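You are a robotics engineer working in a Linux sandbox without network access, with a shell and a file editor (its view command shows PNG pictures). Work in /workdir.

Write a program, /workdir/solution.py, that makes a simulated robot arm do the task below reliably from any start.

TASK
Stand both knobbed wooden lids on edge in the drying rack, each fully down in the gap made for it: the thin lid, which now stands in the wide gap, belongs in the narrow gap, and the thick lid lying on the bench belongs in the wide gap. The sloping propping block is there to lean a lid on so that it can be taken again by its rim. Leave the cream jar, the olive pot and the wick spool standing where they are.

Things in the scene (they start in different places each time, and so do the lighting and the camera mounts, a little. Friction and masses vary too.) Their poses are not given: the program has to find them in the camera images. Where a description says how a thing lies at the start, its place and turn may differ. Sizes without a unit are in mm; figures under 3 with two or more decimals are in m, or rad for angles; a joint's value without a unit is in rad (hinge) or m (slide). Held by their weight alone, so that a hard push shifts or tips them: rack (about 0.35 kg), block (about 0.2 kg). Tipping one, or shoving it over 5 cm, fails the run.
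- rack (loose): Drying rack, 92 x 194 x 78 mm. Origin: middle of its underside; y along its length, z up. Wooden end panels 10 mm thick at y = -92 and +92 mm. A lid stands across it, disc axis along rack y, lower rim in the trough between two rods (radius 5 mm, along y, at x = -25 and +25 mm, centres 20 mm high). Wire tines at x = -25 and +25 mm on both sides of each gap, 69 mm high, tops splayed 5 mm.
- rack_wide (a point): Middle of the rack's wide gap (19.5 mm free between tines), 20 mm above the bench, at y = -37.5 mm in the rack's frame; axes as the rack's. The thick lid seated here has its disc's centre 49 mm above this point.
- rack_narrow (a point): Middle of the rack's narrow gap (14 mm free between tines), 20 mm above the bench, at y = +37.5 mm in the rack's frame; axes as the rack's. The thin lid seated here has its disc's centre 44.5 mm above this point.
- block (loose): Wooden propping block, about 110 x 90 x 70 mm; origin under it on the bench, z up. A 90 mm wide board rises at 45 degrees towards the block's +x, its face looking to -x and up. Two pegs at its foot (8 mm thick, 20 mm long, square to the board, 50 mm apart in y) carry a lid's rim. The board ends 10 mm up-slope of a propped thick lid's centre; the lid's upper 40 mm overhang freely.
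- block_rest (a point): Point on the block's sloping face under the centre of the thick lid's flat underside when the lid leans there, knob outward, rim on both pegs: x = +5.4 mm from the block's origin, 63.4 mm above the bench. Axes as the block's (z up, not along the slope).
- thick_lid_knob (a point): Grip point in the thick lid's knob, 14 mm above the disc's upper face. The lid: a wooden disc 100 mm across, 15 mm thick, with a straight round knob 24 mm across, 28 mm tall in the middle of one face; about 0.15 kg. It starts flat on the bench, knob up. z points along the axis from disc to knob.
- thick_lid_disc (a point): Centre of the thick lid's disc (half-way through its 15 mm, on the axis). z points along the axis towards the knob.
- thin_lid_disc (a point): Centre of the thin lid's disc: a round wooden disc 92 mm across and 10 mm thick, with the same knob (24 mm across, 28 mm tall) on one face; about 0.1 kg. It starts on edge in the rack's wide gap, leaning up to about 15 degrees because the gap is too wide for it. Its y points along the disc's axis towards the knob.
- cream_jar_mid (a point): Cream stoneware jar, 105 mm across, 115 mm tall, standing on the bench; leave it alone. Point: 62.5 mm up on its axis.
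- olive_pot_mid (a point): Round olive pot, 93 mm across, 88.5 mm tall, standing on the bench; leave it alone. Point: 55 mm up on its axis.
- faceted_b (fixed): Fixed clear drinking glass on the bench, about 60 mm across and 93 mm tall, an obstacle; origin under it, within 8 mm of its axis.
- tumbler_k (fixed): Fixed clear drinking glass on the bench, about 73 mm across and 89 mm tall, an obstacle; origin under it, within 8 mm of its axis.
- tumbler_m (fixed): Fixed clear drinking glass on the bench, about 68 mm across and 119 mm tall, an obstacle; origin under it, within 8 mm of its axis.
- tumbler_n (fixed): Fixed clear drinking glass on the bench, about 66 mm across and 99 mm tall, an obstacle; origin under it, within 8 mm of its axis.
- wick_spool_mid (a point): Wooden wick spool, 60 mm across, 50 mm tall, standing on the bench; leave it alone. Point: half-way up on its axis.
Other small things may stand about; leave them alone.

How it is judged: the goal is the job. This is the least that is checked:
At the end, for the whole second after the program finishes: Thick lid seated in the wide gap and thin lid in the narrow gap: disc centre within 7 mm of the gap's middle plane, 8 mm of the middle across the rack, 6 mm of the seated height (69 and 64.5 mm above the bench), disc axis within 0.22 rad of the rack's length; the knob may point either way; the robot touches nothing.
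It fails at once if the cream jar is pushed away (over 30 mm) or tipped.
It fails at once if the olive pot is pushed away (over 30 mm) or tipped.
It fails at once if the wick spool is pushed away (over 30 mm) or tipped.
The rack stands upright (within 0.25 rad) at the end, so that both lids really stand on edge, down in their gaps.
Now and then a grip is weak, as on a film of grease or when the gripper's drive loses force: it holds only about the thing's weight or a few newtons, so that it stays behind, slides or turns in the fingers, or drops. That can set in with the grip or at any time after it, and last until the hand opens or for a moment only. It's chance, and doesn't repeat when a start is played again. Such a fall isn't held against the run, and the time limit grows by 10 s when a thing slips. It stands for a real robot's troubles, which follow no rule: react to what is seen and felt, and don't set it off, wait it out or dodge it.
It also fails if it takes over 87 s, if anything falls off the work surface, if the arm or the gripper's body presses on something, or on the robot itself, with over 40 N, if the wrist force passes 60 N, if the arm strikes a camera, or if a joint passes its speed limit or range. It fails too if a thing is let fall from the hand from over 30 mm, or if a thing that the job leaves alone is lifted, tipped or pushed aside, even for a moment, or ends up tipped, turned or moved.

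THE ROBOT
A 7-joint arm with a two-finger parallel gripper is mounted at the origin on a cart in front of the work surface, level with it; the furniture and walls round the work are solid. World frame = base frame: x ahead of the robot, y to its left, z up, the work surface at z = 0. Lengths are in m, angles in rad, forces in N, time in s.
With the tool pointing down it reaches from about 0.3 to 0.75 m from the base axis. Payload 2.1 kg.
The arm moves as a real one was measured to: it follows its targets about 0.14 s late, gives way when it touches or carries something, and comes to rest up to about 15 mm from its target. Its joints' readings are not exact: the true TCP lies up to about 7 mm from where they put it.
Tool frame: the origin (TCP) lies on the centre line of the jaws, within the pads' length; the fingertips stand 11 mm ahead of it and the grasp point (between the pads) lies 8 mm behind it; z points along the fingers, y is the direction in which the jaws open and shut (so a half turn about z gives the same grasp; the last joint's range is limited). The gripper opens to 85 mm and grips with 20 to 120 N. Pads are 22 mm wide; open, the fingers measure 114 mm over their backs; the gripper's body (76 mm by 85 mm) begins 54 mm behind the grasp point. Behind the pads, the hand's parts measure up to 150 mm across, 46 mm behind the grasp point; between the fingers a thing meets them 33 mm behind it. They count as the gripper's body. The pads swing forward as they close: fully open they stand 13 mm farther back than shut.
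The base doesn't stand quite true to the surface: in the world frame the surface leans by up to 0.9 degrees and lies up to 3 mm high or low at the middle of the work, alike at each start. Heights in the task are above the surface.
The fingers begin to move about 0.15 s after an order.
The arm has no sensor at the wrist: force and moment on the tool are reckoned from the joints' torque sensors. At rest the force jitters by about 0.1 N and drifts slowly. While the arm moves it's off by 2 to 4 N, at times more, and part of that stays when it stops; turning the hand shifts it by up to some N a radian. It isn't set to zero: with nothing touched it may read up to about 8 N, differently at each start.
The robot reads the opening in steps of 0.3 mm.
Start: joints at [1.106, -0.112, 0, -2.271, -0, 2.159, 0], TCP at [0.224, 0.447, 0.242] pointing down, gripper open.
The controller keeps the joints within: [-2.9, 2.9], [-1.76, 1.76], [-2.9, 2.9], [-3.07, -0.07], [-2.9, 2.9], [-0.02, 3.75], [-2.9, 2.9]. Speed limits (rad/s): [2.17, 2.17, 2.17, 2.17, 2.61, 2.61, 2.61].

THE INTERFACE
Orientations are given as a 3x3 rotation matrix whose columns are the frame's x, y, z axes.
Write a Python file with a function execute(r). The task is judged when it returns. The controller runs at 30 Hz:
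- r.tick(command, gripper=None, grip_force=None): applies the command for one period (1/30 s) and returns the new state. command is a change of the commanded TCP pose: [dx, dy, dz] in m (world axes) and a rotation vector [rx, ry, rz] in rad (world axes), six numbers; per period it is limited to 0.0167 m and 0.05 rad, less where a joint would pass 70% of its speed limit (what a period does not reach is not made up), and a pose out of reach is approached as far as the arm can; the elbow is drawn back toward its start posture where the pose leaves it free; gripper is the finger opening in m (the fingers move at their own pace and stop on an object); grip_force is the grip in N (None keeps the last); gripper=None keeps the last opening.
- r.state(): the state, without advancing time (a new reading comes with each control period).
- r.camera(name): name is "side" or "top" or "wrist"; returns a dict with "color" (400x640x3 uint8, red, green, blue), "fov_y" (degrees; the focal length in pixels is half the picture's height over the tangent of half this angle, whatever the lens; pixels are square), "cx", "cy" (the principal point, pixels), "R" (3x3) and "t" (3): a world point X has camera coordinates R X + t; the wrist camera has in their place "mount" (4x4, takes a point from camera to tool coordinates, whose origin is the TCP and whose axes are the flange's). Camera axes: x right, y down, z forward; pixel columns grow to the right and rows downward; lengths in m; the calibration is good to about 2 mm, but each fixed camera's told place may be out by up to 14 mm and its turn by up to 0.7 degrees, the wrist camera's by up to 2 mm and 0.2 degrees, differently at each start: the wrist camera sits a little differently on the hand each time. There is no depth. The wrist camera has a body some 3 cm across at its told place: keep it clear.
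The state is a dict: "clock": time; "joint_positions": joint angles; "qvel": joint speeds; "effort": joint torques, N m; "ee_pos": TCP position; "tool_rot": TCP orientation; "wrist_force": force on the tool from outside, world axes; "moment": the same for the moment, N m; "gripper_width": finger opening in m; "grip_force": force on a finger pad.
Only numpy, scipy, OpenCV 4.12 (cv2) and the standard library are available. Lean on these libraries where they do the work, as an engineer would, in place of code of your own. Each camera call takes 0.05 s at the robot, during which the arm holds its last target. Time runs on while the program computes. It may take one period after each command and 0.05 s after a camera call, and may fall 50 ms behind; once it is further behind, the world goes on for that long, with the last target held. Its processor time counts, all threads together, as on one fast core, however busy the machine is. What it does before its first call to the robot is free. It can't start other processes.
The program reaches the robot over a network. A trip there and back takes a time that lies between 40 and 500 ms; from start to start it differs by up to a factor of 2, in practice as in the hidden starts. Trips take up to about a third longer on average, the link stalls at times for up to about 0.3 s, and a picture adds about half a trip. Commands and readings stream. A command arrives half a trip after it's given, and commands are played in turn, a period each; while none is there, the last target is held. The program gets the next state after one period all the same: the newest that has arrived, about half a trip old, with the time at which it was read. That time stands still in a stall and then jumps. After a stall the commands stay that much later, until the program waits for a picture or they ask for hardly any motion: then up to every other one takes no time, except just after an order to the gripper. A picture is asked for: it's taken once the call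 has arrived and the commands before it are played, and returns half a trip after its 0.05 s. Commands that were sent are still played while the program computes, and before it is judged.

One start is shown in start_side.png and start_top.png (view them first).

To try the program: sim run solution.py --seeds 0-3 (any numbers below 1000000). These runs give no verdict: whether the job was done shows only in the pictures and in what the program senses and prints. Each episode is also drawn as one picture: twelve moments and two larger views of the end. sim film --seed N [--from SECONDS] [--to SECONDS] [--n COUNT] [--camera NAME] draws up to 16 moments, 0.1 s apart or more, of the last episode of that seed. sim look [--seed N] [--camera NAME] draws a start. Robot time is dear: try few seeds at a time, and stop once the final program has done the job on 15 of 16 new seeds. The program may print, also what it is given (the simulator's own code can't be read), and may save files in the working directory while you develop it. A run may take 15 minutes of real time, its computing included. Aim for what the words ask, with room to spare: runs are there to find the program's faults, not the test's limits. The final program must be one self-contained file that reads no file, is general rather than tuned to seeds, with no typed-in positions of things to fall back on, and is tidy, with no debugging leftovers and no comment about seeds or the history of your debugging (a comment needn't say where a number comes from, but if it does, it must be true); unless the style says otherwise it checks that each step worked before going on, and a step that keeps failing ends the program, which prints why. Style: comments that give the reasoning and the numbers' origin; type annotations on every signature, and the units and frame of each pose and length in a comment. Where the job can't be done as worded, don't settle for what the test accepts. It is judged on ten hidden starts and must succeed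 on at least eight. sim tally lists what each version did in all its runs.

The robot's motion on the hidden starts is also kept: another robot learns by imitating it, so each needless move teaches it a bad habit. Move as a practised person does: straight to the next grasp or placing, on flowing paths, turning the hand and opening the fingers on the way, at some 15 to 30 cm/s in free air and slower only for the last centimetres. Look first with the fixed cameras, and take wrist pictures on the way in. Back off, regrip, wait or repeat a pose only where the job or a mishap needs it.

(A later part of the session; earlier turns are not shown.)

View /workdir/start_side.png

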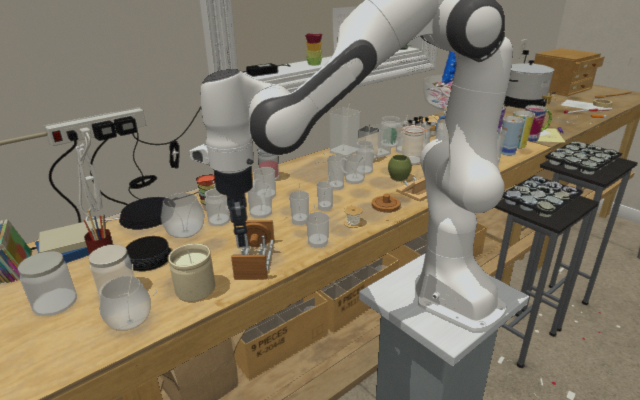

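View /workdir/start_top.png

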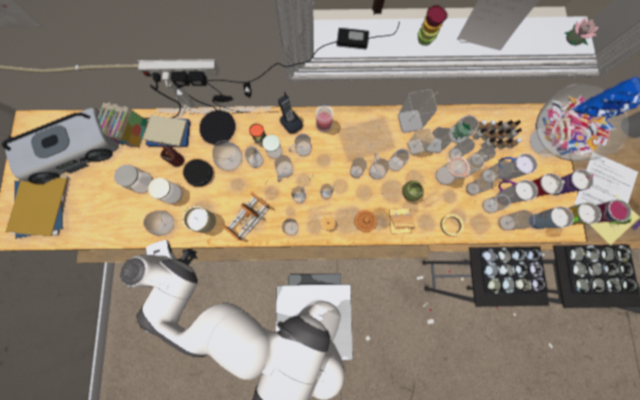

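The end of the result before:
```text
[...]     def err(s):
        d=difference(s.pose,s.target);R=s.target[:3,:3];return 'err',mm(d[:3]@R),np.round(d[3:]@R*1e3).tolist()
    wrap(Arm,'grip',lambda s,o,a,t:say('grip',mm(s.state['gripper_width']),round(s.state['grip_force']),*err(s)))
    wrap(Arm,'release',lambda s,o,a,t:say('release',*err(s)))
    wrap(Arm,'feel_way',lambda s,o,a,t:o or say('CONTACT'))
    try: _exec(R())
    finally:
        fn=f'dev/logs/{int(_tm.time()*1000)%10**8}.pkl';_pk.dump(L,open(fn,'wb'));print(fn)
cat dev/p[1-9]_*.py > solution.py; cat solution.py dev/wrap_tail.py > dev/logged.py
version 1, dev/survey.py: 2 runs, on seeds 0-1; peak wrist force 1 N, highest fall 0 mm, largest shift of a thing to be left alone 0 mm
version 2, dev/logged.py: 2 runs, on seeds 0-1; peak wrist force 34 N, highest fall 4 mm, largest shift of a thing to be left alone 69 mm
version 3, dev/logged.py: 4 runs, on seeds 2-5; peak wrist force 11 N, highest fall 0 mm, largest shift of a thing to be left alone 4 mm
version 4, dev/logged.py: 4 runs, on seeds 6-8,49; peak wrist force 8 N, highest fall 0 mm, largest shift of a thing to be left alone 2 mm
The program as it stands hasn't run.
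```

```bash
cd /workdir && cat -n dev/p3_vision.py
```

```bash
cd /workdir && cat -n dev/p4_arm.py
```

```bash
cd /workdir && sed -n 1,190p dev/p5_job.py
```

View /workdir/pics/film_12_49.png

```text
     1	# ------------------------------------------------------------------------------------ vision
     2	
     3	Placed = tuple[Shape, Array]  # A shape and its pose.
     4	
     5	
     6	@dataclass
     7	class Fit:
     8	    """A fitted pose, the share of its visible edges that the picture shows, and their count."""
     9	    pose: Array
    10	    score: float
    11	    count: int
    12	
    13	    @property
    14	    def good(self) -> bool:
    15	        """Whether enough edges match to act on the pose."""
    16	        return self.score > 0.5 and self.count > 25
    17	
    18	
    19	class View:
    20	    """A picture with its camera's pose, in which the edges of shapes are looked for."""
    21	
    22	    def __init__(self, picture: dict[str, Any], camera: Array, cover: Sequence[Placed] = ()) -> None:
    23	        """camera is the camera's pose; cover is what stands in the way in all of the picture."""
    24	        self.colour = picture["color"].astype(np.float32)
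    25	        self.size = np.array(self.colour.shape[1::-1])
    26	        self.focal = self.size[1] / 2 / np.tan(np.radians(picture["fov_y"]) / 2)
    27	        self.centre = np.array([picture["cx"], picture["cy"]])
    28	        self.camera, self.cover = camera, list(cover)
    29	        self.eye = camera[:3, 3]
    30	        # Ratios of colours hardly change in a shadow. The added 8 quiets the noise of black.
    31	        logs = cv2.log(self.colour + 8)
    32	        self.redness = logs[..., 0] - logs[..., 1]  # Metal 0, bench 0.2, lids and panels 0.3 to 0.45.
    33	        self.warmth = logs[..., 0] - logs[..., 2]  # Still tells wood from grey if red clips.
    34	        self.channels = cv2.merge([self.redness, logs[..., 1], logs[..., 2]])
    35	        self.slopes: dict[float, tuple[Array, Array]] = {}
    36	
    37	    def project(self, points: Array) -> Array:
    38	        """Pixels (column, row) of world points (m)."""
    39	        local = (points - self.eye) @ self.camera[:3, :3]
    40	        return self.focal * local[..., :2] / np.maximum(local[..., 2:], 0.01) + self.centre
    41	
    42	    def ray(self, pixel: Vector) -> Array:
    43	        """World direction of the line of sight through a pixel."""
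    44	        return unit(self.camera[:3, :3] @ np.append((pixel - self.centre) / self.focal, 1))
    45	
    46	    def clear(self, points: Array, others: Sequence[Placed]) -> Array:
    47	        """Which world points (m) are in the picture and hidden by nothing."""
    48	        pixels = self.project(points)
    49	        seen = np.all((pixels > 4) & (pixels < self.size - 5), 1)
    50	        for shape, pose in [*self.cover, *others]:
    51	            inverse = np.linalg.inv(pose)
    52	            seen[seen] = ~hidden(shape, carry_points(inverse, self.eye),
    53	                                 carry_points(inverse, points[seen]))
    54	        return seen
    55	
    56	    def silhouette(self, shape: Shape, pose: Array) -> Array:
    57	        """A mask of the pixels that the shape's red parts cover."""
    58	        mask = np.zeros(self.redness.shape, np.uint8)
    59	        pixels = np.rint(self.project(carry_points(pose, shape.points))).astype(np.int32)
    60	        for part, tone in zip(np.split(pixels, np.cumsum(shape.sizes)),
    61	                              shape.tone[np.cumsum(shape.sizes) - 1]):
    62	            if tone == RED:
    63	                cv2.fillConvexPoly(mask, cv2.convexHull(part), 1)
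    64	        return mask
    65	
    66	    def red_wood(self, known: Sequence[Placed]) -> Array:
    67	        """A mask of the pixels with the lids' colour that the known things don't account for."""
    68	        red = np.uint8((cv2.blur(self.redness, (3, 3)) > 0.29) & (self.colour[..., 0] > 35))
    69	        for shape, pose in known:
    70	            red[cv2.dilate(self.silhouette(shape, pose), np.ones((5, 5))) > 0] = 0
    71	        red = cv2.morphologyEx(red, cv2.MORPH_OPEN, np.ones((5, 5)))
    72	        return cv2.morphologyEx(red, cv2.MORPH_CLOSE, np.ones((15, 15)))  # Across the tines.
    73	
    74	    def edges(self, shape: Shape, pose: Array, others: Sequence[Placed]) -> tuple[Array, ...]:
    75	        """Visible edge points (m, shape's frame), their outward image normals and their tones.
    76	
    77	        The tone is PLAIN for a corner inside the outline, where only the shading changes.
    78	        """
    79	        eye = carry_points(np.linalg.inv(pose), self.eye)
    80	        facing = np.einsum("nij,nj->ni", shape.normals, eye - shape.points) > 0
    81	        outline = facing[:, 0] != facing[:, 1]
    82	        keep = np.flatnonzero(outline | (facing[:, 0] & shape.sharp))
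    83	        keep = keep[self.clear(carry_points(pose, shape.points[keep]), [(shape, pose), *others])]
    84	        points = shape.points[keep]
    85	        pixels, ahead, outside = self.project(carry_points(pose, np.stack([
    86	            points, points + 0.001 * shape.tangents[keep],
    87	            points + 0.001 * shape.normals[keep].sum(1)])))
    88	        normals = unit((ahead - pixels)[:, ::-1] * (1, -1))
    89	        normals *= np.sign(np.sum(normals * (outside - pixels), 1, keepdims=True))
    90	        return points, normals, shape.tone[keep] * outline[keep]
    91	
    92	    def strength(self, pixels: Array, normals: Array, tones: Array, blur: float) -> Array:
    93	        """How well an edge shows at pixels (trials, n, 2); 1 is a clear edge, and more clearer.
    94	
    95	        An outline counts by its step in redness, which must have the right sign, and only a
    96	        little by its step in brightness, since shadows make such steps too.
    97	        """
    98	        if blur not in self.slopes:
    99	            smooth = cv2.GaussianBlur(self.channels, (0, 0), blur)
   100	            # Scaled to give the height of a step, which the lens has blurred by about 1 px.
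   101	            scale = np.sqrt(2 * np.pi * (blur ** 2 + 1)) / 8
   102	            self.slopes[blur] = (cv2.Sobel(smooth, -1, 1, 0, scale=scale),
   103	                                 cv2.Sobel(smooth, -1, 0, 1, scale=scale))
   104	        pixels, normals = pixels.astype(np.float32), normals.astype(np.float32)
   105	        across, down = (cv2.remap(s, pixels, None, cv2.INTER_LINEAR) for s in self.slopes[blur])
   106	        red, green, blue = np.moveaxis(across * normals[:, :1] + down * normals[:, 1:], -1, 0)
   107	        shading = np.hypot(green, blue)
   108	        shading /= shading + 0.2
   109	        return np.where(tones == PLAIN, shading + np.abs(red) / 0.08,
   110	                        np.maximum(-tones * red, 0) / 0.16 + 0.4 * shading)
   111	
   112	    def search(self, shape: Shape, poses: Sequence[Array], shifts: Array,
   113	               others: Sequence[Placed] = (), blur: float = 2.0) -> list[Fit]:
   114	        """For each pose the best of the shifts (m, world axes), the best pose first."""
   115	        found = []
   116	        for pose in poses:
   117	            points, normals, tones = self.edges(shape, pose, others)
   118	            if len(points) < 20:
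   119	                continue
   120	            some = slice(None, None, len(points) // 150 + 1)
   121	            pixels = self.project(carry_points(pose, points[some]) + shifts[:, None])
   122	            scores = np.minimum(self.strength(pixels, normals[some], tones[some], blur), 1).mean(1)
   123	            found.append(Fit(shifted(pose, shifts[scores.argmax()]), scores.max(), len(points)))
   124	        return sorted(found, key=lambda fit: -fit.score)
   125	
   126	    def refine(self, shape: Shape, guess: Array, spread: Vector,
   127	               others: Sequence[Placed] = ()) -> Fit:
   128	        """Pull the shape's edges onto the picture's by robust least squares.
   129	
   130	        spread is the guess's expected error along (m) and about (rad) the shape's own axes.
   131	        """
   132	        change, pose = np.zeros(6), guess
   133	        stiffness = np.diag(1 / np.square(spread))
   134	        for step, reach in enumerate((7, 5, 4, 3, 2, 2)):  # px to either side of an edge.
   135	            if step % 3 == 0:
   136	                points, normals, tones = self.edges(shape, pose, others)
   137	                if len(points) < 10:
   138	                    return Fit(guess, 0.0, len(points))
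   139	            offsets = np.arange(-reach, reach + 0.1, 0.25)[:, None]
   140	            world = carry_points(pose, points)
   141	            pixels = self.project(world)
   142	            profile = self.strength(pixels + offsets[..., None] * normals, normals, tones, 0.7)
   143	            peaks = np.argmax(profile * np.exp(-0.5 * (offsets / (1.5 * reach)) ** 2), 0)
   144	            misses = offsets[peaks, 0]
   145	            clarity = np.minimum(profile[peaks, np.arange(len(peaks))], 1)
   146	            # Neighbouring points share their errors, so each counts as good to only 2 px.
   147	            weights = clarity ** 2 * (1 - np.minimum(np.abs(misses) / reach, 1) ** 2) ** 2 / 2 ** 2
   148	            pulls = np.stack([np.sum((self.project(world + 1e-4 * axis) - pixels) * normals, 1)
   149	                              for axis in pose[:3, :3].T], 1) / 1e-4
   150	            jacobian = np.hstack([pulls, np.cross(points, pulls)])
   151	            change += np.linalg.solve(jacobian.T * weights @ jacobian + stiffness,
   152	                                      jacobian.T @ (weights * misses) - stiffness @ change)
   153	            pose = guess @ make_pose(change[:3], change[3:])
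   154	        return Fit(pose, float(np.mean(clarity * (np.abs(misses) < 1.5))), len(points))
   155	
   156	    def locate(self, shape: Shape, poses: Sequence[Array], shifts: Array, spread: Vector,
   157	               others: Sequence[Placed] = (), tries: int = 1) -> Fit:
   158	        """Search, refine the few best finds, and keep the one that then matches best."""
   159	        fits = [self.refine(shape, found.pose, spread, others)
   160	                for found in self.search(shape, poses, shifts, others)[:tries]]
   161	        return max(fits, key=lambda fit: fit.score, default=Fit(poses[0], 0.0, 0))
   162	
   163	
   164	def level_shifts(reach: float, step: float = 0.003) -> Array:
   165	    """A square grid of level shifts (m, world axes)."""
   166	    steps = np.arange(-round(reach / step), round(reach / step) + 1) * step
   167	    return grid(steps, steps, [0])
   168	
   169	
   170	def turned(pose: Array, axis: Vector, angles: Vector) -> list[Array]:
   171	    """The pose turned by each angle (rad) about an axis of its own frame."""
   172	    return [pose @ make_pose(turn=np.multiply(axis, angle)) for angle in angles]
   173	
   174	
   175	class BenchMap:
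   176	    """The top picture redrawn as a map, 40 mm above the bench (the things' middle height)."""
   177	    CELL = 0.004  # m; about one pixel of the picture.
   178	    CELLS = (150, 350)
   179	
   180	    def __init__(self, picture: dict[str, Any]) -> None:
   181	        to_camera = make_pose(picture["t"])
   182	        to_camera[:3, :3] = picture["R"]
   183	        self.view = View(picture, np.linalg.inv(to_camera))
   184	        self.corner = np.array([0.2, -0.7])  # World x, y (m) of cell 0, 0; the map spans the reach.
   185	        places = grid(*map(np.arange, self.CELLS)) * self.CELL + self.corner
   186	        pixels = self.view.project(np.column_stack([places, np.full(len(places), 0.04)]))
   187	        pixels = pixels.reshape(*self.CELLS, 2).astype(np.float32)
   188	        warmth, redness, colour = (cv2.remap(image, pixels, None, cv2.INTER_CUBIC) for image
   189	                                   in (self.view.warmth, self.view.redness, self.view.colour))
   190	        # Scaled so that grey is 0, the bench 1 and red wood about 1.4, whatever the light.
   191	        self.warmth = warmth / np.median(warmth[warmth > 0.55])
   192	        wood = cv2.morphologyEx(np.uint8(self.warmth > 0.7), cv2.MORPH_OPEN, np.ones((7, 7)))
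   193	        bench = cv2.fillConvexPoly(np.zeros_like(wood), cv2.convexHull(cv2.findNonZero(wood)), 1)
   194	        # Glasses, jars and the rack are greyer than the bench's stains, the pot is dark green,
   195	        # and all are larger than the block's pegs.
   196	        foreign = (self.warmth < 0.6) | ((redness < 0.1) & (colour[..., 0] < 150))
   197	        foreign = cv2.morphologyEx(np.uint8(foreign), cv2.MORPH_OPEN, np.ones((5, 5)))
   198	        self.room = cv2.distanceTransform(1 - (foreign & bench), cv2.DIST_L2, 3) * self.CELL
   199	
   200	    def clearance(self, points: Array) -> Array:
   201	        """Level distance (m) from world points (m) to the nearest glass, jar or the like."""
   202	        cells = np.rint((points[..., :2] - self.corner) / self.CELL).astype(int)
   203	        cells = np.clip(cells, 0, np.array(self.CELLS) - 1)
   204	        return self.room[cells[..., 0], cells[..., 1]]
   205	
   206	    def match(self, paint: Callable[[Array, Array], Array], reach: float,
   207	              yaws: Vector) -> list[Array]:
   208	        """The two poses on the bench at which the map correlates best with a pattern.
   209	
   210	        paint gives the pattern's warmth at x, y (m, the thing's frame), out to reach (m).
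   211	        """
   212	        half = round(reach / self.CELL)
   213	        x, y = np.mgrid[-half:half + 1, -half:half + 1] * self.CELL
   214	        patterns = np.float32([paint(cos * x + sin * y, cos * y - sin * x)
   215	                               for cos, sin in zip(np.cos(yaws), np.sin(yaws))])
   216	        # Clipped, so that gaudy clutter can't outweigh the right shape.
   217	        warmth = np.clip(self.warmth, patterns.min(), patterns.max())
   218	        scores = np.array([cv2.matchTemplate(warmth, cv2.GaussianBlur(pattern, (0, 0), 1),
   219	                                             cv2.TM_CCOEFF) for pattern in patterns])
   220	        best, poses = scores.max(0), []
   221	        for _ in range(2):
   222	            column, row = cv2.minMaxLoc(best)[3]
   223	            place = (np.array([row, column]) + half) * self.CELL + self.corner
   224	            poses.append(make_pose((*place, 0), UP * yaws[scores[:, row, column].argmax()]))
   225	            cv2.circle(best, (column, row), 6, 0, -1)
   226	        return poses
   227	
   228	    def confirm(self, shape: Shape, poses: Sequence[Array], what: str) -> Array:
   229	        """The pose, at or near one of those given, at which the shape's edges show best."""
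   230	        found = self.view.search(shape, poses, level_shifts(0.009), blur=0.7)
   231	        if not found or found[0].score < 0.35:
   232	            raise Mishap(f"the top camera does not show the {what}")
   233	        self.dbg=found
   234	        return found[0].pose
   235	
   236	    def find_rack(self, shape: Shape) -> Array:
   237	        """The rack's pose but for a half turn: red panels with grey rods between them."""
   238	        def paint(x: Array, y: Array) -> Array:
   239	            rods = (np.abs(y) < 0.087) & (np.abs(np.abs(x) - 0.032) < 0.012)
   240	            panels = (np.abs(x) < 0.046) & (np.abs(np.abs(y) - 0.092) < 0.009)
   241	            return 1 - 0.7 * rods + 0.6 * panels
   242	
   243	        matches = self.match(paint, 0.108, np.arange(18) * np.pi / 18)
   244	        poses = [pose for match in matches for pose in turned(match, UP, (-0.06, 0, 0.06))]
   245	        return self.confirm(shape, poses, "rack")
   246	
   247	    def find_flat_lid(self, lid: Lid) -> Array:
   248	        """The pose of a lid that lies knob up: a red disc."""
   249	        matches = self.match(lambda x, y: 1 + 0.4 * (np.hypot(x, y) < lid.radius), 0.06, [0])
   250	        poses = [shifted(match, UP * lid.thickness / 2) for match in matches]
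   251	        return self.confirm(lid.shape, poses, lid.name)
   252	
   253	    def find_block(self, shape: Shape) -> Array:
   254	        """The block's pose. It has the bench's colour, but its pegs show as two grey dots."""
   255	        ring = cv2.circle(np.zeros((11, 11), np.uint8), (5, 5), 5, 1)
   256	        around = cv2.erode(self.warmth, ring)
   257	        dips = cv2.GaussianBlur((around - self.warmth) * (around > 0.5), (0, 0), 0.7)
   258	        cells = np.argwhere((dips == cv2.dilate(dips, np.ones((5, 5)))) & (dips > 0.05))
   259	        depths, dots = dips[tuple(cells.T)], cells * self.CELL + self.corner
   260	        paired = np.abs(np.linalg.norm(dots[:, None] - dots, axis=2) - 0.05) < 0.009
   261	        if not paired.any():
   262	            raise Mishap("the top camera does not show the block's pegs")
   263	        scores = paired * np.minimum.outer(depths, depths)
   264	        first, second = dots[list(np.unravel_index(scores.argmax(), scores.shape))]
   265	        self.ncc=np.sort(scores.ravel())[::-2][:2]
   266	        pegs = axes_pose((*(first + second) / 2, 0), UP, (*(first - second), 0))
   267	        # The pegs' middles lie 36 mm before the origin. The shape alone tells the block's back
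   268	        # from its front only weakly, but it is of use only if its slope rises towards the arm.
   269	        if pegs[:3, 0] @ pegs[:3, 3] > 0:
   270	            pegs = pegs @ make_pose(turn=UP * np.pi)
   271	        poses = [pose @ make_pose((0.036, 0, 0)) for pose in turned(pegs, UP, (-0.07, 0, 0.07))]
   272	        return self.confirm(shape, poses, "block")
   273	
   274
```

```text
     1	# --------------------------------------------------------------------------------------- arm
     2	
     3	PERIOD = 1 / 30
     4	JOINT_RANGE = np.array([[-2.9, -1.76, -2.9, -3.07, -2.9, -0.02, -2.9],
     5	                        [2.9, 1.76, 2.9, -0.07, 2.9, 3.75, 2.9]])
     6	JOINT_SPEED = np.array([2.17, 2.17, 2.17, 2.17, 2.61, 2.61, 2.61])
     7	# The Franka Panda's published links (a, d, alpha), which reproduce this arm's readings.
     8	LINKS = [make_pose((a, 0, 0), (alpha, 0, 0)) @ make_pose((0, 0, d)) for a, d, alpha in (
     9	    (0, 0.333, 0), (0, 0, -np.pi / 2), (0, 0.316, np.pi / 2), (0.0825, 0, np.pi / 2),
    10	    (-0.0825, 0.384, -np.pi / 2), (0, 0, np.pi / 2), (0.088, 0, np.pi / 2))]
    11	TCP_FROM_LAST_JOINT = make_pose((0, 0, 0.2694))
    12	# The rest is fitted to logged motion, which it predicts to about 1 mm. In each period the
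    13	# controller draws joints 3 and 5 back to zero by a share, as far as the pose leaves them free.
    14	ELBOW_PULL = np.array([0, 0, 0.024, 0, 0.022, 0, 0])
    15	# It pulls the arm along by springs in the joints (N m/rad) and at the tool (N/m, N m/rad),
    16	# against dry friction (N m), and with a steady error in the weight it allows for (N m).
    17	JOINT_SPRINGS = np.diag([135, 50, 97, 13.4, 128, 69, 17])
    18	TOOL_SPRINGS = np.repeat([330, 21], 3)
    19	FRICTION = np.array([2.55, 1.5, 1.05, 0.97, 2.9, 1.15, 0.6])
    20	SAG = np.array([0.95, 1.25, -0.64, -0.44, 0.03, 0.35, -0.07])
    21	
    22	FAST, BRISK, SLOW = 0.28, 0.15, 0.06  # m/s: in free air, near things, the last centimetres.
    23	TURN_SPEED = 1.1  # rad/s
    24	GRIP_FORCE = 70.0
    25	POINTING_DOWN = make_pose(turn=(np.pi, 0, 0))
    26	
    27	Leg = tuple[Array, float]  # A tool pose to pass, and the speed (m/s) on the way to it.
    28	
    29	
    30	def kinematics(joints: Array) -> tuple[Array, Array, Array]:
    31	    """Tool poses, Jacobians (world axes) and wrist centres (m) for rows of joint angles."""
    32	    frame, frames = np.eye(4), []
    33	    for link, angles in zip(LINKS, joints.T):
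    34	        spin = np.tile(np.eye(4), (len(joints), 1, 1))
    35	        spin[:, 0, 0] = spin[:, 1, 1] = np.cos(angles)
    36	        spin[:, 1, 0], spin[:, 0, 1] = np.sin(angles), -np.sin(angles)
    37	        frame = frame @ link @ spin
    38	        frames.append(frame)
    39	    tool = frame @ TCP_FROM_LAST_JOINT
    40	    axes, origins = np.stack(frames, -1)[:, :3, 2], np.stack(frames, -1)[:, :3, 3]
    41	    jacobians = np.hstack([np.cross(axes, tool[:, :3, 3:] - origins, axis=1), axes])
    42	    return tool, jacobians, origins[..., 4]
    43	
    44	
    45	def joint_steps(joints: Array, jacobians: Array, motions: Array, periods: float) -> Array:
    46	    """How the controller moves the joints (rad) for small tool motions lasting some periods."""
    47	    pull = -ELBOW_PULL * periods * joints
    48	    wanted = motions[..., None] - jacobians @ pull[..., None]
    49	    transposed = jacobians.swapaxes(1, 2)
    50	    damped = jacobians @ transposed + 4e-4 * np.eye(6)
    51	    return pull + (transposed @ np.linalg.solve(damped, wanted))[..., 0]
    52	
    53	
    54	def to_course(poses: Array) -> Array:
    55	    """Tool poses as rows of place (m), tilt about world x and y, and yaw (rad).
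    56	
    57	    Paths are straight in these. The yaw is kept within a half turn of the arm's bearing, so
    58	    that the hand always turns the way which the last joint's range allows.
    59	    """
    60	    places, pointing = poses[:, :3, 3], poses[:, :3, 2]
    61	    tilts = unit(np.cross(pointing, UP)) * np.arccos(np.clip(-pointing[:, 2:], -1, 1))
    62	    heading = Rotation.from_rotvec(-tilts).apply(poses[:, :3, 0])
    63	    bearing = np.arctan2(places[:, 1], places[:, 0])
    64	    twist = (np.arctan2(heading[:, 1], heading[:, 0]) - bearing + np.pi) % (2 * np.pi) - np.pi
    65	    return np.column_stack([places, tilts[:, :2], bearing + twist])
    66	
    67	
    68	def from_course(course: Array) -> Array:
    69	    """The tool poses for rows of place, tilt and yaw."""
    70	    tilts = Rotation.from_rotvec(np.column_stack([course[:, 3:5], np.zeros(len(course))]))
    71	    poses = np.tile(np.eye(4), (len(course), 1, 1))
    72	    poses[:, :3, :3] = (tilts * Rotation.from_rotvec(course[:, 5:] * UP)).as_matrix()
    73	    poses[:, :3, 3] = course[:, :3]
    74	    return poses @ POINTING_DOWN
    75	
    76	
    77	def route_costs(joints: Array, routes: Array) -> Array:
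    78	    """How awkward each route (routes, poses, 4, 4) is when the arm starts at the given joints.
    79	
    80	    The cost is the joints' travel (rad), plus fines for sudden swings, for nearing a joint's
    81	    limit, for being out of reach and for folding the wrist up against the base.
    82	    """
    83	    steps = 8
    84	    joints = np.tile(joints, (len(routes), 1))
    85	    costs = np.zeros(len(routes))
    86	    tool, jacobians, wrists = kinematics(joints)
    87	    start = to_course(tool)
    88	    for poses in routes.swapaxes(0, 1):
    89	        end = to_course(poses)
    90	        for share in (*np.arange(1, steps + 1) / steps, 1):  # Once more at the end, to settle.
    91	            goal = from_course(start + share * (end - start))
    92	            turns = Rotation.from_matrix(goal[:, :3, :3] @ tool[:, :3, :3].swapaxes(1, 2))
    93	            motions = np.hstack([goal[:, :3, 3] - tool[:, :3, 3], turns.as_rotvec()])
    94	            moves = np.clip(joint_steps(joints, jacobians, motions, 6), -0.6, 0.6)
    95	            joints = joints + moves
    96	            tool, jacobians, wrists = kinematics(joints)
    97	            margins = np.minimum(joints - JOINT_RANGE[0], JOINT_RANGE[1] - joints)
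    98	            travel = np.linalg.norm(moves, axis=1)
    99	            costs += travel + travel ** 2 + 10 * np.maximum(0.25 - margins, 0).sum(1)
   100	            costs += 50 * np.maximum(0.23 - np.linalg.norm(wrists[:, :2], axis=1), 0)
   101	        # Near full stretch (the elbow is straight at -0.47 rad) the arm follows poorly.
   102	        costs += 5 * np.maximum(joints[:, 3] + 1.1, 0)
   103	        costs += 500 * np.linalg.norm(goal[:, :3, 3] - tool[:, :3, 3], axis=1)
   104	        start = end
   105	    return costs
   106	
   107	
   108	class Arm:
   109	    """Leads the tool along smooth paths, making up for the arm's friction and sag."""
   110	
   111	    def __init__(self, robot: Any) -> None:
   112	        self.robot = robot
   113	        self.state = robot.state()
   114	        self.target = self.pose  # Where the tool is meant to be.
   115	        self.sent = self.pose  # What the controller has been told.
   116	        self.joints = np.array([self.state["joint_positions"]])  # What it makes of that (rad).
   117	        self.recent = deque([self.target], maxlen=14)  # Targets that the arm may still be at.
   118	        self.drag = SAG.copy()  # Friction (N m) as it last acted in each joint.
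   119	        self.trim = np.zeros(6)  # Lead (m, rad; world axes) against all remaining error.
   120	        self.camera_error = 0.0  # How far (m, tool y) the told place of the camera is out.
   121	        self.opening = self.state["gripper_width"]  # As ordered.
   122	        self.gripped = 0.0  # Width (m) of what should be between the fingers.
   123	
   124	    @property
   125	    def pose(self) -> Array:
   126	        """The tool's pose by the joints' readings."""
   127	        pose = make_pose(self.state["ee_pos"])
   128	        pose[:3, :3] = self.state["tool_rot"]
   129	        return pose
   130	
   131	    def correction(self) -> Array:
   132	        """This period's addition (m, rad; world axes) to the trim."""
   133	        # The arm runs late, so its error is taken from the nearest of the recent targets.
   134	        pose, recent = self.pose, np.array(self.recent)
   135	        distances = np.sum(((recent - pose)[:, :3] * (0.15, 0.15, 0.15, 1)) ** 2, (1, 2))
   136	        error = difference(recent[distances.argmin()], pose)
   137	        # The gain (1/s) suits the loop's delay of some 0.3 s. It fades in fast motion, and the
   138	        # error is capped, since what goes astray there comes right by itself.
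   139	        speed = np.linalg.norm(difference(recent[-1], recent[0]) * np.repeat([1, 0.2], 3)) / (len(recent) * PERIOD)
   140	        most = np.repeat([0.005, 0.02], 3)
   141	        return 2.5 / (1 + (speed / 0.08) ** 2) * PERIOD * np.clip(error, -most, most)
   142	
   143	    def lead(self, jacobians: Array, motion: Array) -> Array:
   144	        """How far ahead (m, rad; world axes) to aim for the tool to make a period's motion."""
   145	        moves, jacobian = joint_steps(self.joints, jacobians, motion[None], 1)[0], jacobians[0]
   146	        # A joint's friction changes sides within a few mrad of its reversing.
   147	        self.drag += (np.sign(moves) * FRICTION - self.drag) * -np.expm1(-np.abs(moves) / 0.001)
   148	        springs = JOINT_SPRINGS + jacobian.T * TOOL_SPRINGS @ jacobian
   149	        # A little too small a lead is made up by the trim; too large a one would overshoot.
   150	        return jacobian @ np.linalg.solve(springs, 0.9 * (self.drag - SAG))
   151	
   152	    def tick(self, target: Array, yielding: bool = False) -> float:
   153	        """Steer towards a tool pose for one period. If yielding, don't force the height.
   154	
   155	        Returns how many periods the step would have needed; above 1 some of it is left over.
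   156	        """
   157	        correction = self.correction()
   158	        if yielding:
   159	            correction[2] = 0
   160	        self.trim += correction
   161	        joints = self.joints
   162	        tools, jacobians, _ = kinematics(joints)
   163	        lead = self.lead(jacobians, difference(target, self.target) + correction)
   164	        command = difference(displaced(target, self.trim + lead), self.sent)
   165	        # Stay within what the controller carries out in full, or self.sent would go wrong.
   166	        speeds = np.abs(joint_steps(joints, jacobians, command[None], 1)[0]) / PERIOD
   167	        load = max(np.linalg.norm(command[:3]) / 0.016, np.linalg.norm(command[3:]) / 0.049,
   168	                   np.max(speeds / JOINT_SPEED) / 0.6)
   169	        command /= max(load, 1)
   170	        self.sent = displaced(self.sent, command)
   171	        moves = joint_steps(joints, jacobians, difference(self.sent, tools[0])[None], 1)
   172	        self.joints = np.clip(joints + moves, *JOINT_RANGE)
   173	        self.target = target
   174	        self.recent.append(target)
   175	        self.state = self.robot.tick(command, self.opening, GRIP_FORCE)
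   176	        if self.state["gripper_width"] < self.gripped - 0.004:
   177	            self.gripped = 0.0
   178	            raise Mishap("the lid slipped out of the fingers")
   179	        return load
   180	
   181	    def path(self, legs: Sequence[Leg], blend: float) -> Array:
   182	        """One tool pose a period along the legs, with starts and corners eased over blend (s)."""
   183	        course = to_course(np.array([self.target, *(pose for pose, _ in legs)]))
   184	        runs = np.diff(course, axis=0)
   185	        times = np.maximum(np.linalg.norm(runs[:, :3], axis=1) / [speed for _, speed in legs],
   186	                           np.linalg.norm(runs[:, 3:], axis=1) / TURN_SPEED)
   187	        times = np.append(0, np.cumsum(times + 1e-6))
   188	        window = np.hanning(round(blend / PERIOD) + 2)[1:-1]
   189	        clock = np.arange(2 - len(window), times[-1] / PERIOD + len(window)) * PERIOD
   190	        return from_course(np.column_stack([
   191	            np.convolve(np.interp(clock, times, values), window / window.sum(), "valid")
   192	            for values in course.T]))
   193	
   194	    def move(self, *legs: Leg, blend: float = 0.45) -> None:
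   195	        """Go along the legs in one flowing motion."""
   196	        for pose in self.path(legs, blend):
   197	            for _ in range(3):  # Where a joint can't keep up, the path waits for it.
   198	                if self.tick(pose) < 2:
   199	                    break
   200	
   201	    def feel_way(self, *legs: Leg, limit: float) -> bool:
   202	        """Go along the legs unless a force of limit (N) opposes; say whether the end was reached."""
   203	        forces = deque(maxlen=12)
   204	        poses = self.path(legs, 0.3)
   205	        ahead = unit(poses[-1, :3, 3] - poses[0, :3, 3])
   206	        for pose in poses:
   207	            self.tick(pose, yielding=np.linalg.norm((pose - poses[-1])[:3, 3]) < 0.006)
   208	            # The reading wanders by some N, so only a rise within the last 0.4 s counts.
   209	            forces.append(-ahead @ self.state["wrist_force"])
   210	            if len(forces) > 3 and min(list(forces)[-2:]) - np.median(forces) > limit:
   211	                self.give_way()
   212	                return False
   213	        return True
   214	
   215	    def lower_onto(self, place: Array) -> None:
   216	        """Lower a held thing gently to a tool pose, or until it really rests on something."""
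   217	        for _ in range(2):  # A stop well short of the place may be the reading's noise.
   218	            if self.feel_way((place, SLOW), limit=4.0) or (self.pose - place)[2, 3] < 0.008:
   219	                return
   220	
   221	    def give_way(self) -> None:
   222	        """Stop pressing: make the place that the tool has reached its target."""
   223	        self.target = self.pose
   224	        self.recent.extend([self.target] * self.recent.maxlen)
   225	
   226	    def work_fingers(self, opening: float, done: Callable[[], bool]) -> None:
   227	        """Order an opening (m) and hold still until done, for 1.5 s at most."""
   228	        self.opening = opening
   229	        for _ in range(45):
   230	            self.tick(self.target, yielding=opening > 0)
   231	            if done():
   232	                return
   233	
   234	    def grip(self, width: float) -> None:
   235	        """Close on something of the given width (m), and check that it is there."""
   236	        widths = deque(maxlen=3)
   237	
   238	        def stopped() -> bool:
   239	            widths.append(self.state["gripper_width"])
   240	            return len(widths) == 3 and np.ptp(widths) < 0.0004 and widths[-1] < width + 0.004
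   241	
   242	        self.work_fingers(0.0, stopped)
   243	        if abs(widths[-1] - width) > 0.004:
   244	            raise Mishap(f"the fingers closed to {widths[-1] * 1000:.0f} mm, not {width * 1000:.0f}")
   245	        self.gripped = width
   246	
   247	    def release(self, opening: float) -> None:
   248	        """Open to the given width (m); return as soon as the pads are well clear."""
   249	        self.gripped = 0.0
   250	        clear = min(self.state["gripper_width"] + 0.008, opening - 0.002)
   251	        self.work_fingers(opening, lambda: self.state["gripper_width"] > clear)
   252	
   253	    def look(self) -> tuple[View, Array]:
   254	        """A wrist picture, and the tool's pose at the moment it was taken."""
   255	        picture = self.robot.camera("wrist")
   256	        self.state = self.robot.state()
   257	        # The picture is taken at the start of the call's 0.05 s, the state at about their end.
   258	        joints = self.state["joint_positions"] - 0.05 * np.array(self.state["qvel"])
   259	        tool = kinematics(joints[None])[0][0]
   260	        hand = hand_shape(self.state["gripper_width"])
   261	        return View(picture, tool @ shifted(picture["mount"], (0, -self.camera_error, 0)), [(hand, tool)]), tool
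   262	
   263
```

```text
# --------------------------------------------------------------------------------------- job

CLEAR_HEIGHT = 0.14  # Things travel above this; the tallest glass is 119 mm.
RIM_GRIP = 0.0355  # From the disc's centre to the TCP: the fingertips stay 12 mm off the knob.
MOST_MISHAPS = 4  # There would hardly be time to mend more.

# Expected errors (m, rad) of a guess along and about a thing's own axes, for View.refine.
STANDING = (0.010, 0.010, 0.004, 0.02, 0.02, 0.1)  # Rack or block on the bench.
LYING = (0.010, 0.010, 0.005, 0.02, 0.02, 1e-4)  # Lid flat on the bench.
IN_GAP = (0.002, 0.004, 0.0015, 0.04, 0.03, 1e-4)  # Lid in the rack, y upwards.
PROPPED = (0.004, 0.004, 0.005, 0.05, 0.05, 1e-4)  # Lid on the block.
LOOSE = (0.015, 0.015, 0.015, 0.3, 0.3, 1e-4)  # Lid that has fallen.
BY_RIM = (0.003, 0.003, 0.002, 0.01, 0.01, 1e-4)  # The pads fix the disc's plane.
BY_KNOB = (0.003, 0.002, 0.003, 0.015, 0.1, 1e-4)  # It can swing about the line of the jaws.


def rim_grasp(lid_pose: Array, side: float, swing: float) -> Array:
    """Tool pose with a pad on each face of the disc, near its highest point.

    side (+-1) says which way round the hand is, swing (rad) how far round the rim it is moved.
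    """
    upright = axes_pose(lid_pose[:3, 3], lid_pose[:3, 2], UP) @ make_pose(turn=UP * swing)
    return upright @ axes_pose((0, RIM_GRIP, 0), (0, -1, 0), UP * side)


def knob_grasp(lid: Lid, yaw: float, lean: float) -> Array:
    """Tool pose on the knob, leaning (rad) to the camera's side, with the jaws' yaw (rad)."""
    face = axes_pose(lid.pose[:3, 3], lid.pose[:3, 2], (-np.sin(yaw), np.cos(yaw), 0))
    # The tool's line meets the knob's axis 18 mm up; the pads' corners stay 4 mm off the disc.
    tips = (0.014 - PAD_HALF_WIDTH * np.sin(lean)) / np.cos(lean)
    return (face @ make_pose(UP * (lid.thickness / 2 + 0.018), (0, -lean, 0)) @ POINTING_DOWN
            @ make_pose(UP * (tips - FINGERTIP)))


def in_hand(lid_pose: Array, tool: Array, tool_axis: Vector) -> Array:
    """The lid's pose in the tool frame, spun so that its y axis lies along a tool axis."""
    held = np.linalg.inv(tool) @ lid_pose
    return axes_pose(held[:3, 3], held[:3, 2], tool_axis)


def backed_off(tool: Array, distance: float) -> Array:
    """The tool pose drawn back along the fingers (m)."""
    return tool @ make_pose(-UP * distance)


def raised_to(tool: Array, height: float) -> Array:
    """The tool pose lifted straight up to a height (m), if it is lower."""
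    return shifted(tool, UP * max(height - tool[2, 3], 0))


def blended(start: Array, end: Array, share: float, place: Vector) -> Array:
    """A tool pose at the place (m) that has made a share of the turn from start to end."""
    first, last = to_course(np.array([start, end]))
    return from_course(np.append(place, (first + share * (last - first))[3:])[None])[0]


class Job:
    """What is known of the scene, and the steps that change it."""

    def __init__(self, robot: Any, thin: Lid, thick: Lid, rack: Shape, block: Shape) -> None:
        """Find everything roughly with the top camera."""
        self.lids, self.rack_shape, self.block_shape = (thin, thick), rack, block
        self.map = BenchMap(robot.camera("top"))
        self.arm = Arm(robot)
        self.block = self.map.find_block(block)
        thick.pose = self.map.find_flat_lid(thick)
        self.rack = self.map.find_rack(rack)
        # The rack's ends look alike from afar; the wide gap is the one with the thin lid in it.
        thin.pose = self.map.confirm(thin.shape, [self.seat(thin, gap, way) for gap, way
                                                  in product(self.lids, (-1, 1))], thin.name)
        if self.gap_holding(thin) is not thick:
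            self.rack = self.rack @ make_pose(turn=UP * np.pi)
        self.layout_is_rough = True
        self.last_grasp = self.arm.target

    # Where things are and belong.

    def seat(self, lid: Lid, gap: Lid, way: float) -> Array:
        """The lid's pose upright in the gap made for the lid `gap`, knob to rack y * way."""
        return self.rack @ axes_pose((0, gap.gap_y, lid.seat_z), (0, way, 0), UP)

    def knob_way(self, lid_pose: Array) -> float:
        """+1 if the knob points along the rack's y axis, -1 if against it."""
        return float(np.sign(lid_pose[:3, 2] @ self.rack[:3, 1]))

    def gap_holding(self, lid: Lid) -> Lid | None:
        """The lid in whose gap this one stands, if it stands in a gap."""
        local = np.linalg.inv(self.rack) @ lid.pose
        for gap in self.lids:
            off = np.abs(local[:3, 3] - (0, gap.gap_y, lid.seat_z))
            if np.all(off < 0.013) and abs(local[1, 2]) > np.cos(0.45):
                return gap
        return None

    def is_seated(self, lid: Lid) -> bool:
        """Whether the lid is fully down in its own gap.

        There the rods and tines hold it to about 4 mm and 0.15 rad. Caught on a tine it would
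        be 30 mm higher, and beside the gap at least 16 mm off, so the limits lie in between.
        """
        local = np.linalg.inv(self.rack) @ lid.pose
        off = np.abs(local[:3, 3] - (0, lid.gap_y, lid.seat_z))
        return bool(np.all(off < (0.007, 0.008, 0.006)) and abs(local[1, 2]) > np.cos(0.22))

    def is_propped(self, lid: Lid) -> bool:
        """Whether the lid leans on the block."""
        return bool(np.linalg.norm((self.block @ lid.on_block() - lid.pose)[:3, 3]) < 0.015)

    def rest_of_scene(self, lid: Lid) -> list[Placed]:
        """The rack, the block and the other lid, as far as they are near enough to hide this one."""
        things = [(self.rack_shape, self.rack), (self.block_shape, self.block),
                  *((other.shape, other.pose) for other in self.lids if other is not lid)]
        return [(shape, pose) for shape, pose in things
                if np.linalg.norm((pose - lid.pose)[:2, 3]) < 0.2]

    # Measuring with the wrist camera.

    def measure_rack(self, view: View) -> None:
        """Update the rack's pose. The first time, this also shows the top camera's error."""
        lids = [(lid.shape, lid.pose) for lid in self.lids]
        if self.layout_is_rough:  # The top camera's calibration is worth up to 30 mm here.
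            fit = view.locate(self.rack_shape, turned(self.rack, UP, (-0.06, 0, 0.06)),
                              level_shifts(0.036), STANDING, tries=2)
        else:
            fit = view.locate(self.rack_shape, [self.rack], level_shifts(0.009), STANDING, lids)
            if not fit.good:  # A falling lid may have knocked it.
                fit = view.locate(self.rack_shape, turned(self.rack, UP, np.arange(-4, 5) * 0.06),
                                  level_shifts(0.036), STANDING, tries=3)
        if not fit.good:
            raise Mishap("the wrist camera does not show the rack")
        if self.layout_is_rough:
            error = (fit.pose - self.rack)[:3, 3]
            self.block = shifted(self.block, error)
            self.map.corner += error[:2]
            for lid in self.lids:
                lid.pose = shifted(lid.pose, error)
            self.layout_is_rough = False
        else:
            for lid in filter(self.gap_holding, self.lids):
                lid.pose = fit.pose @ np.linalg.inv(self.rack) @ lid.pose
        self.rack = fit.pose

    def measure_block(self, view: View, lid: Lid) -> None:
        """Update the block's pose from a picture in which the lid may cover part of it."""
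        level = axes_pose((*self.block[:2, 3], 0), UP, self.block[:3, 1])
        fit = view.locate(self.block_shape, turned(level, UP, np.arange(-3, 4) * 0.05),
                          level_shifts(0.021), STANDING, [(lid.shape, lid.pose)], tries=3)
        if fit.good:
            self.block = fit.pose
        else:  # That is good to some 5 mm, which the pegs can take up.
            print("The wrist camera does not show the block; going by its earlier place.")

    def measure_lid(self, view: View, lid: Lid) -> None:
        """Update the pose of a lid that lies or stands about where it is thought to."""
        gap = self.gap_holding(lid)
        if gap:
            self.measure_rack(view)
            # In a gap a lid leans either way about a line 25 mm below its centre.
            pivot = make_pose((0, -0.025, 0))
            # The tines bear on it at two heights some 32 mm apart.
            leans = np.linspace(-1, 1, 7) * (gap.gap_width - lid.thickness) / 0.032
            poses = [pose @ np.linalg.inv(pivot) for way in (-1, 1) for pose in
                     turned(self.seat(lid, gap, way) @ pivot, (1, 0, 0), leans)]
            shifts, spread = np.outer((-0.001, 0, 0.001), self.rack[:3, 1]), IN_GAP
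        elif lid.pose[2, 2] > 0.99 and lid.pose[2, 3] < lid.thickness + 0.005:
            poses = [make_pose((*lid.pose[:2, 3], lid.thickness / 2))]
            shifts, spread = level_shifts(0.024), LYING
        else:
            steps = np.arange(-3, 4) * 0.003
            poses, shifts = [lid.pose], grid(steps, steps, steps)
            spread = PROPPED if self.is_propped(lid) else LOOSE
        fit = view.locate(lid.shape, poses, shifts, spread, self.rest_of_scene(lid), tries=2)
        if not fit.good:
            raise Mishap(f"the {lid.name} is not where it was expected", lid)
        lid.pose = fit.pose

    def measure_held(self, view: View, tool: Array, lid: Lid, held: Array, by_rim: bool) -> Array:
        """The held lid's pose in the tool frame, since it may have slid or swung in the fingers."""
        if by_rim:
            poses, across, along = [tool @ held], np.arange(-12, 13), np.arange(-5, 13)
        else:
            poses = [tool @ make_pose(turn=(0, angle, 0)) @ held for angle in np.arange(-7, 8) * 0.12]
            across, along = np.arange(-3, 4), np.arange(-2, 8)
        shifts = 0.002 * grid(across, (-1, 0, 1), along) @ tool[:3, :3].T
        spread = BY_RIM if by_rim else BY_KNOB
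        fit = view.locate(lid.shape, poses, shifts, spread, tries=2)
        # Seen nearly edge-on, many poses match about as well; a slip must match clearly better.
        unmoved = view.locate(lid.shape, [tool @ held], 0.001 * grid(*[np.arange(-3, 4)] * 3), spread)
        if unmoved.score > fit.score - 0.05:
            fit = unmoved
```

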